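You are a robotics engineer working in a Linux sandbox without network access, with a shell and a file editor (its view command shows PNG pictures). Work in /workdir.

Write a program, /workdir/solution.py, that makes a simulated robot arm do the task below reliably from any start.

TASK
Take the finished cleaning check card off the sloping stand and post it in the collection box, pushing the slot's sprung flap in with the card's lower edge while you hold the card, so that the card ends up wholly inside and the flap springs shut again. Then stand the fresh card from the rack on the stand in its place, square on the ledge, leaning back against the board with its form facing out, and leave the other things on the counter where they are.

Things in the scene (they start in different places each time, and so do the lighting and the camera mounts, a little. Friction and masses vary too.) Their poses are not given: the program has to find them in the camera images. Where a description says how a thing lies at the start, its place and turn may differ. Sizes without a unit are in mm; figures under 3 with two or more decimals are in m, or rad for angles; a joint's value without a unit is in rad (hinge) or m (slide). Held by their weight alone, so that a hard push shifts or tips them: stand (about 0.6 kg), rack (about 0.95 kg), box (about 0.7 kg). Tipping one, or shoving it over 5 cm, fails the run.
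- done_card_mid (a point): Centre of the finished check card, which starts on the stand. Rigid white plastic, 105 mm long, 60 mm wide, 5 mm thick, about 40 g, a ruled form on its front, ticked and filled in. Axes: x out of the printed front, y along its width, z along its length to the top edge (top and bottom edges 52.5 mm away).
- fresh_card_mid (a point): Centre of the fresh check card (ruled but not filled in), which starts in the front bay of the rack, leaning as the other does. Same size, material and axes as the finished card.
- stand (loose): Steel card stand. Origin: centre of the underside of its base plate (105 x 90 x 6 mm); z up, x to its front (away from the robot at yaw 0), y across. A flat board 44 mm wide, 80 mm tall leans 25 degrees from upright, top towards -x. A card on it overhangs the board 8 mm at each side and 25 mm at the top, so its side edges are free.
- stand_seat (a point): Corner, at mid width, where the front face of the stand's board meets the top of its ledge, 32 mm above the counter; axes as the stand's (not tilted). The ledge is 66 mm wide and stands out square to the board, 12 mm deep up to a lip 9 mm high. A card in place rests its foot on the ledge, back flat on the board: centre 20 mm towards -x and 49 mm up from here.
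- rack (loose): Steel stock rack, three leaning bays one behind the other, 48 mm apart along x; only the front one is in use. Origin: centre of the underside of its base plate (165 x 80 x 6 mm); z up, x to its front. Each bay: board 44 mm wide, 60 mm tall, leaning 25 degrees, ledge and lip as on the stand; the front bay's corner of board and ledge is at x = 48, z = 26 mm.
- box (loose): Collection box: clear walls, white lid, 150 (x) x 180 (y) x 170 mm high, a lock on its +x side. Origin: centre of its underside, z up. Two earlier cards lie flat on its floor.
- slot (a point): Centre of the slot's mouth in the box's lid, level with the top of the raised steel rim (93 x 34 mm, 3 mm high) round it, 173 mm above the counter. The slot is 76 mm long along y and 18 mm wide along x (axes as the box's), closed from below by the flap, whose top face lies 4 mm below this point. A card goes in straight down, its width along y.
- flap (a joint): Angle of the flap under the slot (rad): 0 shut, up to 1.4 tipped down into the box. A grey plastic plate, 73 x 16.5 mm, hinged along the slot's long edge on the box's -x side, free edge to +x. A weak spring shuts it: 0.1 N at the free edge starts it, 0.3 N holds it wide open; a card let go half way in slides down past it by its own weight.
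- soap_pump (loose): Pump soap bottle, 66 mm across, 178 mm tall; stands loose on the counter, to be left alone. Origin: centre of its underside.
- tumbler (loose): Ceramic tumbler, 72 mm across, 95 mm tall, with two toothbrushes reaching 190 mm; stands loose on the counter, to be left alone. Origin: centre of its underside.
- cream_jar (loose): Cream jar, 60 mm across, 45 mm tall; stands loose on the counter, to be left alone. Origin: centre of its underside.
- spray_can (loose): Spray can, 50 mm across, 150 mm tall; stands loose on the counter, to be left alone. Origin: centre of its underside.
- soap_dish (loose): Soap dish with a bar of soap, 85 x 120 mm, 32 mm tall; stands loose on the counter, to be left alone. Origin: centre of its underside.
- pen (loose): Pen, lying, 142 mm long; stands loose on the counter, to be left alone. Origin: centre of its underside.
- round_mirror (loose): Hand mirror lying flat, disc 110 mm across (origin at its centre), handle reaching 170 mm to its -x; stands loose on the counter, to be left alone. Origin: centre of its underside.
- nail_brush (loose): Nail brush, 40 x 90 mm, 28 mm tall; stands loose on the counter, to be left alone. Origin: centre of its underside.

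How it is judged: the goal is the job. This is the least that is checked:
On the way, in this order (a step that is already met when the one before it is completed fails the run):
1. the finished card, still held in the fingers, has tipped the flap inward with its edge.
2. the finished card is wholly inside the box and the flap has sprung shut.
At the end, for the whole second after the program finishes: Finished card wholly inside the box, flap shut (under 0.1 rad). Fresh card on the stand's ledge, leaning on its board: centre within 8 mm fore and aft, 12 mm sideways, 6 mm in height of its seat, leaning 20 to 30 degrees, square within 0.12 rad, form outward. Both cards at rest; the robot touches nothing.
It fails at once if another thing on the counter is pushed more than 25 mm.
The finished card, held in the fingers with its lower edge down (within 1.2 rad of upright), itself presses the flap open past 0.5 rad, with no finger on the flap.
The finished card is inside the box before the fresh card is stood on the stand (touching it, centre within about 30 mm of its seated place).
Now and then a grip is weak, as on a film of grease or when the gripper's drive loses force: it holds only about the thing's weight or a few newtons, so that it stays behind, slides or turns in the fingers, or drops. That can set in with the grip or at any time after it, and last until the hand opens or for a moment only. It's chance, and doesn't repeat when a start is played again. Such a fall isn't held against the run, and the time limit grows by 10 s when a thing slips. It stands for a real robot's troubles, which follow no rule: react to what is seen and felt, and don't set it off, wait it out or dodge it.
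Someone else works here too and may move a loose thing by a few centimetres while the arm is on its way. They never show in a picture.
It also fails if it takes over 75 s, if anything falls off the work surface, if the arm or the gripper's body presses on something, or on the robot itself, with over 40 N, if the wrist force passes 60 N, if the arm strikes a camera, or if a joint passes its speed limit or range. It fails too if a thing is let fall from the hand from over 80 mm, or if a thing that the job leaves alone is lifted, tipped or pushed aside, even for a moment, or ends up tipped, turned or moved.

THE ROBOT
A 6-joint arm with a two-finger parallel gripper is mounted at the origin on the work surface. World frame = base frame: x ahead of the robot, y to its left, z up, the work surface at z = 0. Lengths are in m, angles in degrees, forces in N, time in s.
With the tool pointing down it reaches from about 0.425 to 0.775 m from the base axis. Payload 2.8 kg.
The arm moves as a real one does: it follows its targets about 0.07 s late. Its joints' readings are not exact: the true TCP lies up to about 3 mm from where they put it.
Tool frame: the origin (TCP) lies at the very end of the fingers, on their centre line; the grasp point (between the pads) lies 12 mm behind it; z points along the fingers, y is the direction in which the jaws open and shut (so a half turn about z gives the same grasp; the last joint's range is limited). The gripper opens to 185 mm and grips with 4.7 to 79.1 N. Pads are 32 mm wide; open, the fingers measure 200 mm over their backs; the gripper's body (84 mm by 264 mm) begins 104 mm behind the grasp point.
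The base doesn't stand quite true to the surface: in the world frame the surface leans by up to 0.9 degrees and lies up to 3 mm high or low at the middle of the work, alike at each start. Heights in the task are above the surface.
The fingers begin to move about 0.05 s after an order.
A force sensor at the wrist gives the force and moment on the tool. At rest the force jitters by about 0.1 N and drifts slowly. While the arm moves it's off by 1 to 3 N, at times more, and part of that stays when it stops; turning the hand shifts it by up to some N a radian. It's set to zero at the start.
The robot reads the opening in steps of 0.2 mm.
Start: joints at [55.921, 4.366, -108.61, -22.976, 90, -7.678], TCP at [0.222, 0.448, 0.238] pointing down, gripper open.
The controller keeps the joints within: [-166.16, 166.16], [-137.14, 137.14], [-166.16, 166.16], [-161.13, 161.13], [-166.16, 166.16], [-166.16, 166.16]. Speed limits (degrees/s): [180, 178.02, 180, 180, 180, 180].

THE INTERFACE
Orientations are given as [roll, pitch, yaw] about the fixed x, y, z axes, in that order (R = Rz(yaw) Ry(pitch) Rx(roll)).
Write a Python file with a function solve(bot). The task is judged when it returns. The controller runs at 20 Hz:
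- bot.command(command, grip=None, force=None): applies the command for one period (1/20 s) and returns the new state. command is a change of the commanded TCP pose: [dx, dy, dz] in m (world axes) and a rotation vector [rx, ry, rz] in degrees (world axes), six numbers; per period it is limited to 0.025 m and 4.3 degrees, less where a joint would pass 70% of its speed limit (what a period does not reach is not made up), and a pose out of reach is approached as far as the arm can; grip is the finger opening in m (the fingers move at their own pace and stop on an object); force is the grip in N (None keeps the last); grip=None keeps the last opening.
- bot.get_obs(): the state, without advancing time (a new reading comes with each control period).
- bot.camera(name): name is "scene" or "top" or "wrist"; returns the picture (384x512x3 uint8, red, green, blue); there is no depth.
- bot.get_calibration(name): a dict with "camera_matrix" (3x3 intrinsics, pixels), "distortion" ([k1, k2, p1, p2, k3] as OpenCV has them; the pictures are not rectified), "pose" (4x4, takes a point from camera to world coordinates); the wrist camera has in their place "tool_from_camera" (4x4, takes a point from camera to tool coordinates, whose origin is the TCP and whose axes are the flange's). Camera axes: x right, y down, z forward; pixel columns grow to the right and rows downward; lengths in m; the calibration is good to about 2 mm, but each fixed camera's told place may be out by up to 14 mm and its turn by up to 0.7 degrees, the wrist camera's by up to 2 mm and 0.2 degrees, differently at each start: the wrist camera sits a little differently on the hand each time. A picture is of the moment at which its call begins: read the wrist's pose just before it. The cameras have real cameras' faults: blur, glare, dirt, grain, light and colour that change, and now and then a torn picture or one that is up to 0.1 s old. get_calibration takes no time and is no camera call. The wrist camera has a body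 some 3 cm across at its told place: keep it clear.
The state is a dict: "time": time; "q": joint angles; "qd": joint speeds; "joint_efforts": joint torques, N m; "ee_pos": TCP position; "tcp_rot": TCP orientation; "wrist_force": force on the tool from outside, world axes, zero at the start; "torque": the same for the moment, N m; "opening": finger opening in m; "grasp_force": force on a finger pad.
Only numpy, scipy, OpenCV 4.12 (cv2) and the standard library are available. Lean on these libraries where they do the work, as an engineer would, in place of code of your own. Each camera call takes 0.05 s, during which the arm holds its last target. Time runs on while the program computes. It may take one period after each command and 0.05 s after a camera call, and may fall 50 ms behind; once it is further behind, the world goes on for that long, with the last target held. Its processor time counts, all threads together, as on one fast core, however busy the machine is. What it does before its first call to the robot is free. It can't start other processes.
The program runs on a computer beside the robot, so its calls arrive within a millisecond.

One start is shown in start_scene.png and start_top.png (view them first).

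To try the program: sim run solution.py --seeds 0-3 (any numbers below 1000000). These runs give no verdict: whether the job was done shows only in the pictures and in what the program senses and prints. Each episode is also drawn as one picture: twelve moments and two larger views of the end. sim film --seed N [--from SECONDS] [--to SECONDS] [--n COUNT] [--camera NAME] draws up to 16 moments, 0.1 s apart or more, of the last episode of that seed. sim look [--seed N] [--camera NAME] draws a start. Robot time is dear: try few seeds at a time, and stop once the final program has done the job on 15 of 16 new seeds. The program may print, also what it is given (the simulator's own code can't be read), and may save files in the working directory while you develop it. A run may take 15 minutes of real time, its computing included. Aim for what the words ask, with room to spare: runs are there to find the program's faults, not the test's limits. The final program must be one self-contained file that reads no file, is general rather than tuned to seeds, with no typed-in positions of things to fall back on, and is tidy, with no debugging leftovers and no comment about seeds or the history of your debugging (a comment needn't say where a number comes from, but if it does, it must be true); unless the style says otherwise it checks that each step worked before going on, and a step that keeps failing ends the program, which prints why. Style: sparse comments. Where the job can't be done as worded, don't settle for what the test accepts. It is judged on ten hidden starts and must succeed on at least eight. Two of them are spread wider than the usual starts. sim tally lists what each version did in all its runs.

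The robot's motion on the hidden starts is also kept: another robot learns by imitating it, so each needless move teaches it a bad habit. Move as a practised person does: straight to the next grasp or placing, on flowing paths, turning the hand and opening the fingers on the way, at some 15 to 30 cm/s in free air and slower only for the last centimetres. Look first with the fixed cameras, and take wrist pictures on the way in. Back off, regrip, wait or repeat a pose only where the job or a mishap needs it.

```bash
cd /workdir; ls -la; sim --help; nproc; python3 -V
```

View /workdir/start_scene.png

View /workdir/start_top.png

```text
total 644
drwxr-xr-x  3 agent agent   4096 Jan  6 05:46 .
drwxr-xr-x 23 root  root    4096 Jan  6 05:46 ..
drwxr-xr-x  2 agent agent   4096 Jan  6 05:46 pics
-rw-r--r--  1 agent agent 382996 Jan  1  1970 start_scene.png
-rw-r--r--  1 agent agent 260174 Jan  1  1970 start_top.png
usage: sim [-h] {run,look,film,tally} ...

positional arguments:
  {run,look,film,tally}

options:
  -h, --help            show this help message and exit
4
Python 3.13.15
```

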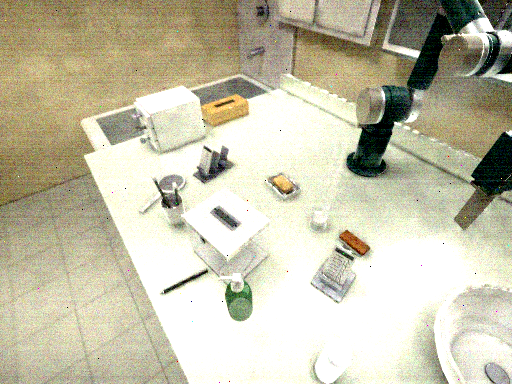

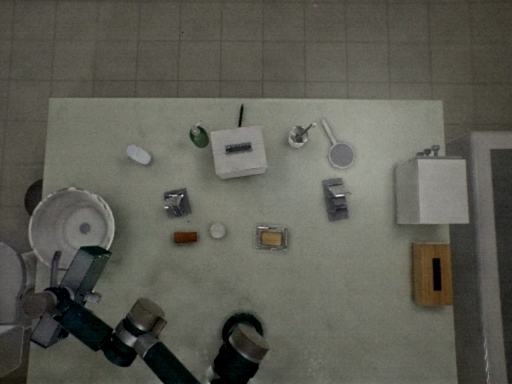

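```bash
cd /workdir; for c in run look film tally; do sim $c --help; done; ls pics; python3 -c "import cv2,scipy,numpy;print(cv2.__version__,scipy.__version__,numpy.__version__)"; pip list 2>/dev/null
```

```bash
cd /workdir; time sim look --seed 1 --camera top;  sim look --seed 1 --camera wrist; sim look --seed 1; ls -la pics
```

```text
usage: sim run [-h] [--seeds SEEDS] [--film] program

positional arguments:
  program

options:
  -h, --help     show this help message and exit
  --seeds SEEDS
  --film
usage: sim look [-h] [--seed SEED] [--camera CAMERA]

options:
  -h, --help       show this help message and exit
  --seed SEED
  --camera CAMERA
usage: sim film [-h] [--seed SEED] [--from START] [--to STOP] [--n N]
                [--camera CAMERA]

options:
  -h, --help       show this help message and exit
  --seed SEED
  --from START
  --to STOP
  --n N
  --camera CAMERA
usage: sim tally [-h] [program]

positional arguments:
  program

options:
  -h, --help  show this help message and exit
4.12.0 1.16.1 2.3.5
```

```text
picture: /workdir/pics/look_1.png
picture: /workdir/pics/look_2.png
picture: /workdir/pics/look_3.png
total 620
drwxr-xr-x 2 agent agent   4096 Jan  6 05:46 .
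drwxr-xr-x 3 agent agent   4096 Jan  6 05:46 ..
-rw-r--r-- 1 agent agent 215638 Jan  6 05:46 look_1.png
-rw-r--r-- 1 agent agent 192820 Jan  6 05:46 look_2.png
-rw-r--r-- 1 agent agent 209404 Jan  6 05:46 look_3.png

real	0m2.640s
user	0m0.021s
sys	0m0.008s
```

View /workdir/pics/look_1.png

View /workdir/pics/look_2.png

View /workdir/pics/look_3.png

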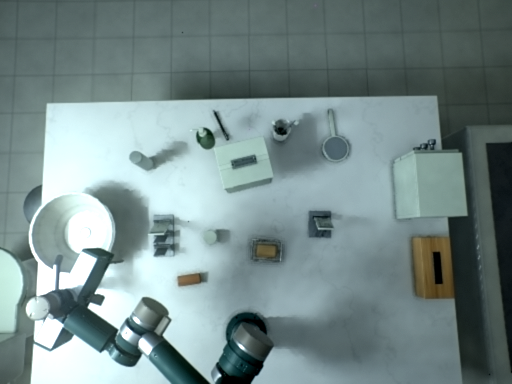

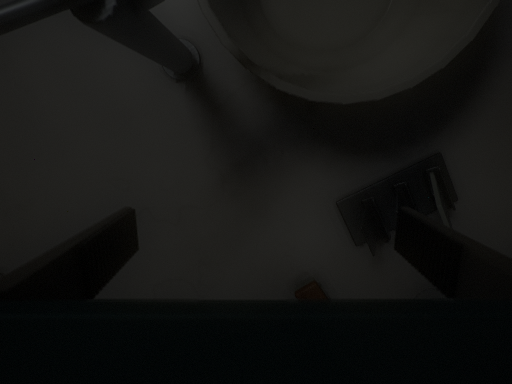

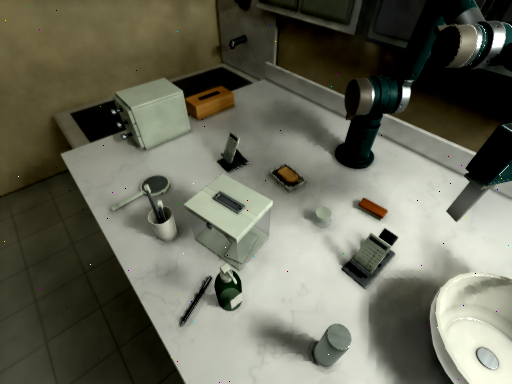

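```bash
cd /workdir; mkdir -p data; cat > cap0.py <<'E'
import numpy as np, pickle, time, os, glob
def solve(bot):
    d={'obs':bot.get_obs()}
    for n in ('scene','top','wrist'):
        d[n+'_cal']=bot.get_calibration(n)
        d[n]=[bot.camera(n) for _ in range(3)]
    k=len(glob.glob('/workdir/data/s_*.pkl'))
    np.set_printoptions(precision=4,suppress=True)
    if k==0:
        print(d['obs'])
    for n in ('scene','top','wrist'): print(n,d[n+'_cal'])
    print(bot.get_obs()['time'], dir(bot))
    pickle.dump(d,open('/workdir/data/s_%d_%d.pkl'%(k,os.getpid()),'wb'))
E
time sim run cap0.py --seeds 0-1; ls data pics
```

```bash
cd /workdir; mkdir -p looks; for s in 2 3 4 5 6 7 8 9 10 11 12 13; do for c in top scene; do p=$(sim look --seed $s --camera $c | awk '{print $2}'); mv $p looks/${c}_$s.png; done; done
python3 -c "
import cv2,numpy as np
for c in ('top','scene'):
    im=[cv2.imread(f'looks/{c}_{s}.png') for s in range(2,14)]
    cv2.imwrite(f'm_{c}.png',np.vstack([np.hstack(im[i:i+3]) for i in range(0,12,3)]))
"
```

```text
seed 0: ran (1.75 s)
  peaks (forces smoothed over 0.04 s; joint_speed as a share of its limit): {'wrist_N': 0.02, 'joint_speed': 0.0}
  printed:
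    scene {'camera_matrix': array([[263.04,   0.  , 255.5 ],
           [  0.  , 263.04, 191.5 ],
           [  0.  ,   0.  ,   1.  ]]), 'distortion': array([-0.0076,  0.0103,  0.    ,  0.    ,  0.    ]), 'pose': array([[-0.7839,  0.4559, -0.4215,  0.8805],
           [ 0.6209,  0.5847, -0.5221,  0.4089],
           [ 0.0084, -0.671 , -0.7414,  0.7526],
           [ 0.    ,  0.    ,  0.    ,  1.    ]])}
    top {'camera_matrix': array([[340.576,   0.   , 255.5  ],
           [  0.   , 340.576, 191.5  ],
           [  0.   ,   0.   ,   1.   ]]), 'distortion': array([-0.05,  0.06,  0.  ,  0.  ,  0.  ]), 'pose': array([[-0.013 , -0.9933,  0.1149,  0.3974],
           [-0.9999,  0.0137,  0.0058, -0.0622],
           [-0.0074, -0.1148, -0.9934,  1.3501],
           [ 0.    ,  0.    ,  0.    ,  1.    ]])}
    wrist {'camera_matrix': array([[311.04 ,   0.   , 256.26 ],
           [  0.   , 310.752, 193.084],
           [  0.   ,   0.   ,   1.   ]]), 'distortion': array([-0.0533,  0.0614, -0.0001,  0.0003, -0.0201]), 'tool_from_camera': array([[-0.0001, -0.9751, -0.2219,  0.0715],
           [ 1.    , -0.0001,  0.0002, -0.009 ],
           [-0.0003, -0.2219,  0.9751, -0.2097],
           [ 0.    ,  0.    ,  0.    ,  1.    ]])}
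    0.45 ['PlanningError', '__class__', '__delattr__', '__dict__', '__dir__', '__doc__', '__eq__', '__format__', '__ge__', '__getattribute__', '__getstate__', '__gt__', '__hash__', '__init__', '__init_subclass__', '__le__', '__lt__', '__module__', '__ne__', '__new__', '__reduce__', '__reduce_ex__', '__repr__', '__setattr__', '__sizeof__', '__str__', '__subclasshook__', '__weakref__', 'camera', 'command', 'get_calibration', 'get_obs']
seed 1: ran (1.75 s)
  peaks (forces smoothed over 0.04 s; joint_speed as a share of its limit): {'wrist_N': 0.02, 'joint_speed': 0.0}
  printed:
    {'time': 0.0, 'q': array([  55.9203,    4.3981, -108.6588,  -22.9458,   90.0002,   -7.6773]), 'qd': array([-0.0062,  0.0176, -0.0479,  0.0108,  0.061 ,  0.0279]), 'joint_efforts': array([  0.2581, -28.0969,  17.9932,  -5.4114,   0.0501,   0.038 ]), 'ee_pos': array([0.222 , 0.4475, 0.2377]), 'tcp_rot': array([-179.985 ,    0.1101,   63.5977]), 'wrist_force': array([0., 0., 0.]), 'torque': array([0.0102, 0.0068, 0.0038]), 'grasp_force': 0.0, 'opening': 0.18456899999999998}
    scene {'camera_matrix': array([[263.04,   0.  , 255.5 ],
           [  0.  , 263.04, 191.5 ],
           [  0.  ,   0.  ,   1.  ]]), 'distortion': array([-0.0076,  0.0103,  0.    ,  0.    ,  0.    ]), 'pose': array([[-0.7623,  0.4768, -0.4378,  0.8873],
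           [ 0.6473,  0.5636, -0.5133,  0.3902],
           [ 0.002 , -0.6746, -0.7382,  0.7065],
           [ 0.    ,  0.    ,  0.    ,  1.    ]])}
    top {'camera_matrix': array([[340.576,   0.   , 255.5  ],
           [  0.   , 340.576, 191.5  ],
           [  0.   ,   0.   ,   1.   ]]), 'distortion': array([-0.05,  0.06,  0.  ,  0.  ,  0.  ]), 'pose': array([[-0.0196, -0.9921,  0.1242,  0.3698],
           [-0.9997,  0.0216,  0.0146, -0.0487],
           [-0.0171, -0.1239, -0.9922,  1.3646],
           [ 0.    ,  0.    ,  0.    ,  1.    ]])}
    wrist {'camera_matrix': array([[311.04 ,   0.   , 256.26 ],
           [  0.   , 310.752, 193.084],
           [  0.   ,   0.   ,   1.   ]]), 'distortion': array([-0.0533,  0.0614, -0.0001,  0.0003, -0.0201]), 'tool_from_camera': array([[-0.0001, -0.9751, -0.2219,  0.0715],
           [ 1.    , -0.0001,  0.0002, -0.009 ],
           [-0.0003, -0.2219,  0.9751, -0.2097],
           [ 0.    ,  0.    ,  0.    ,  1.    ]])}
    0.45 ['PlanningError', '__class__', '__delattr__', '__dict__', '__dir__', '__doc__', '__eq__', '__format__', '__ge__', '__getattribute__', '__getstate__', '__gt__', '__hash__', '__init__', '__init_subclass__', '__le__', '__lt__', '__module__', '__ne__', '__new__', '__reduce__', '__reduce_ex__', '__repr__', '__setattr__', '__sizeof__', '__str__', '__subclasshook__', '__weakref__', 'camera', 'command', 'get_calibration', 'get_obs']
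2 run
data:
s_0_1082.pkl
s_1_1081.pkl

pics:
look_1.png
look_2.png
look_3.png

real	0m6.908s
user	0m0.027s
sys	0m0.004s
```

View /workdir/m_top.png

View /workdir/m_scene.png

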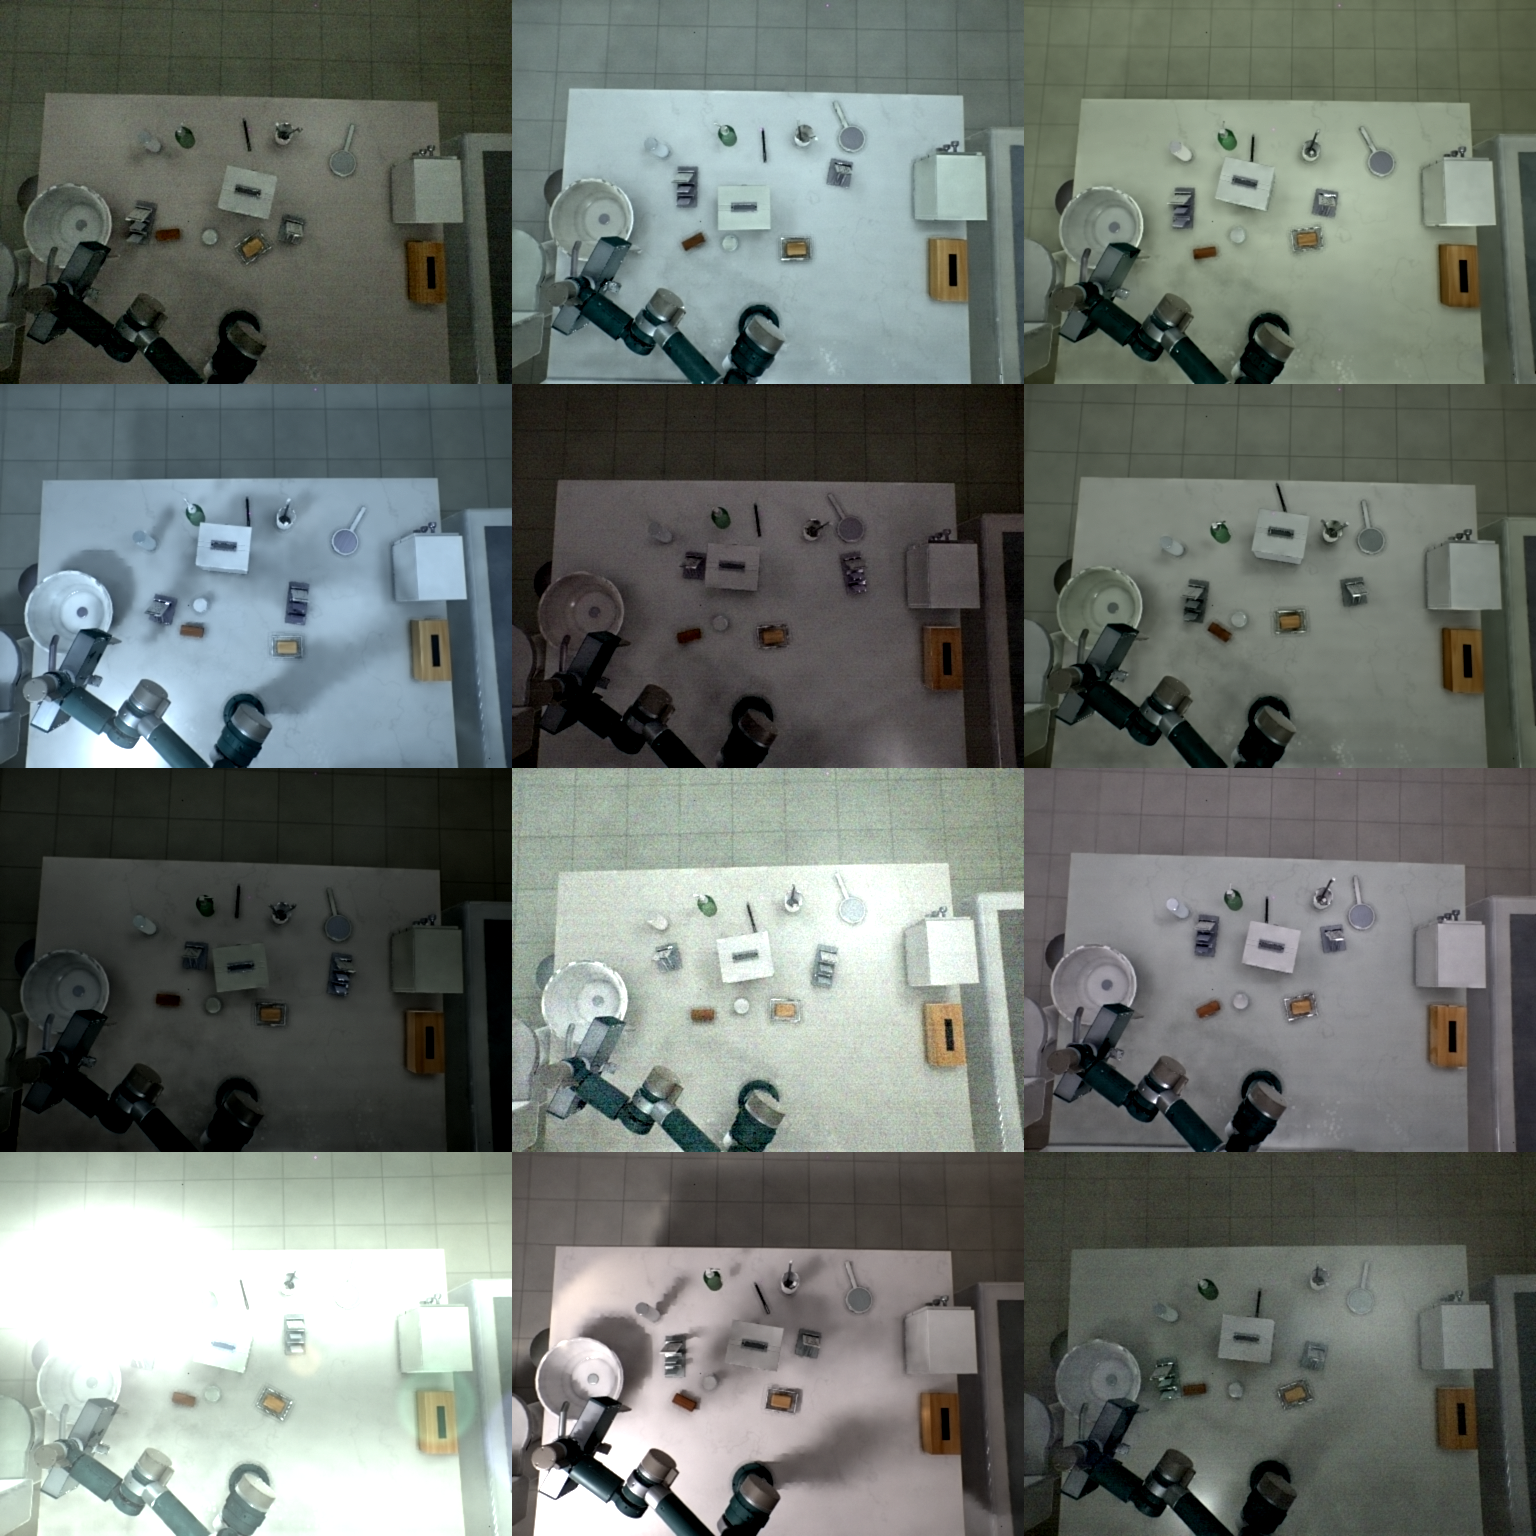

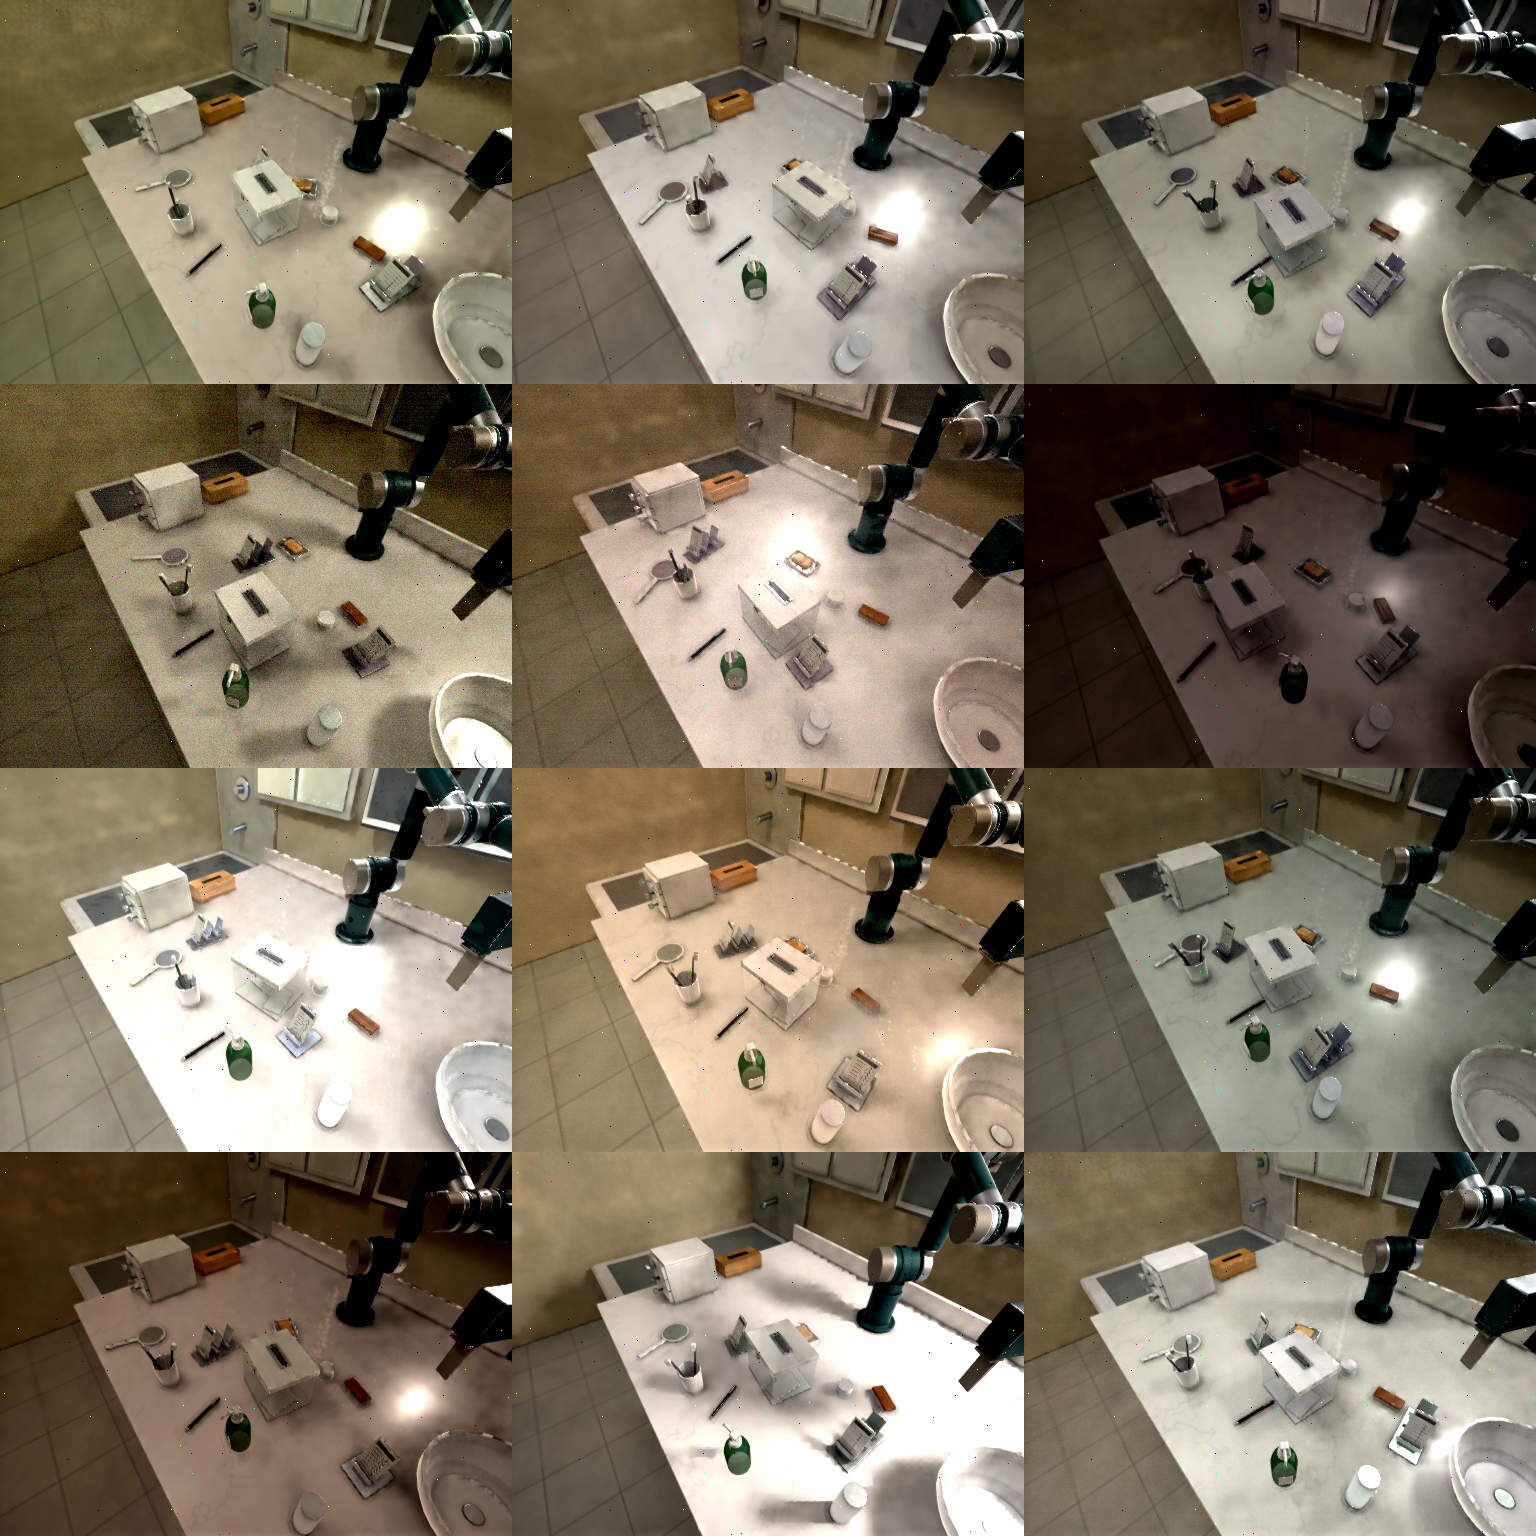

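```bash
cd /workdir; cat > z.py <<'E'
import cv2,numpy as np,pickle
d=pickle.load(open('data/s_1_1081.pkl','rb'))
def bp(cal,px,z):
    p=cv2.undistortPoints(np.array([[px]],float),cal['camera_matrix'],cal['distortion'])[0,0]
    T=cal['pose'];r=T[:3,:3]@np.r_[p,1];return T[:3,3]+r*(z-T[2,3])/r[2]
print(d['top_cal']['pose'])
for px,z in (((320,224),0),((164,235),0),((243,162),.173)): print(bp(d['top_cal'],px,z))
a=cv2.resize(cv2.imread('pics/look_1.png')[120:280,130:360],None,fx=5,fy=5,interpolation=cv2.INTER_CUBIC)
b=cv2.resize(cv2.imread('pics/look_3.png')[120:300,180:410],None,fx=5,fy=5,interpolation=cv2.INTER_CUBIC)
cv2.imwrite('v.png',np.vstack([a,b]))
E
python3 z.py
```

View /workdir/v.png

```text
[[-0.01298736 -0.99329625  0.11486467  0.39739045]
 [-0.99988839  0.01374941  0.00584447 -0.06219683]
 [-0.00738461 -0.11477595 -0.99336396  1.35014799]
 [ 0.          0.          0.          1.        ]]
[ 0.42076241 -0.3073397   0.        ]
[0.38530192 0.30995199 0.        ]
[ 0.6385519  -0.01266639  0.173     ]
```

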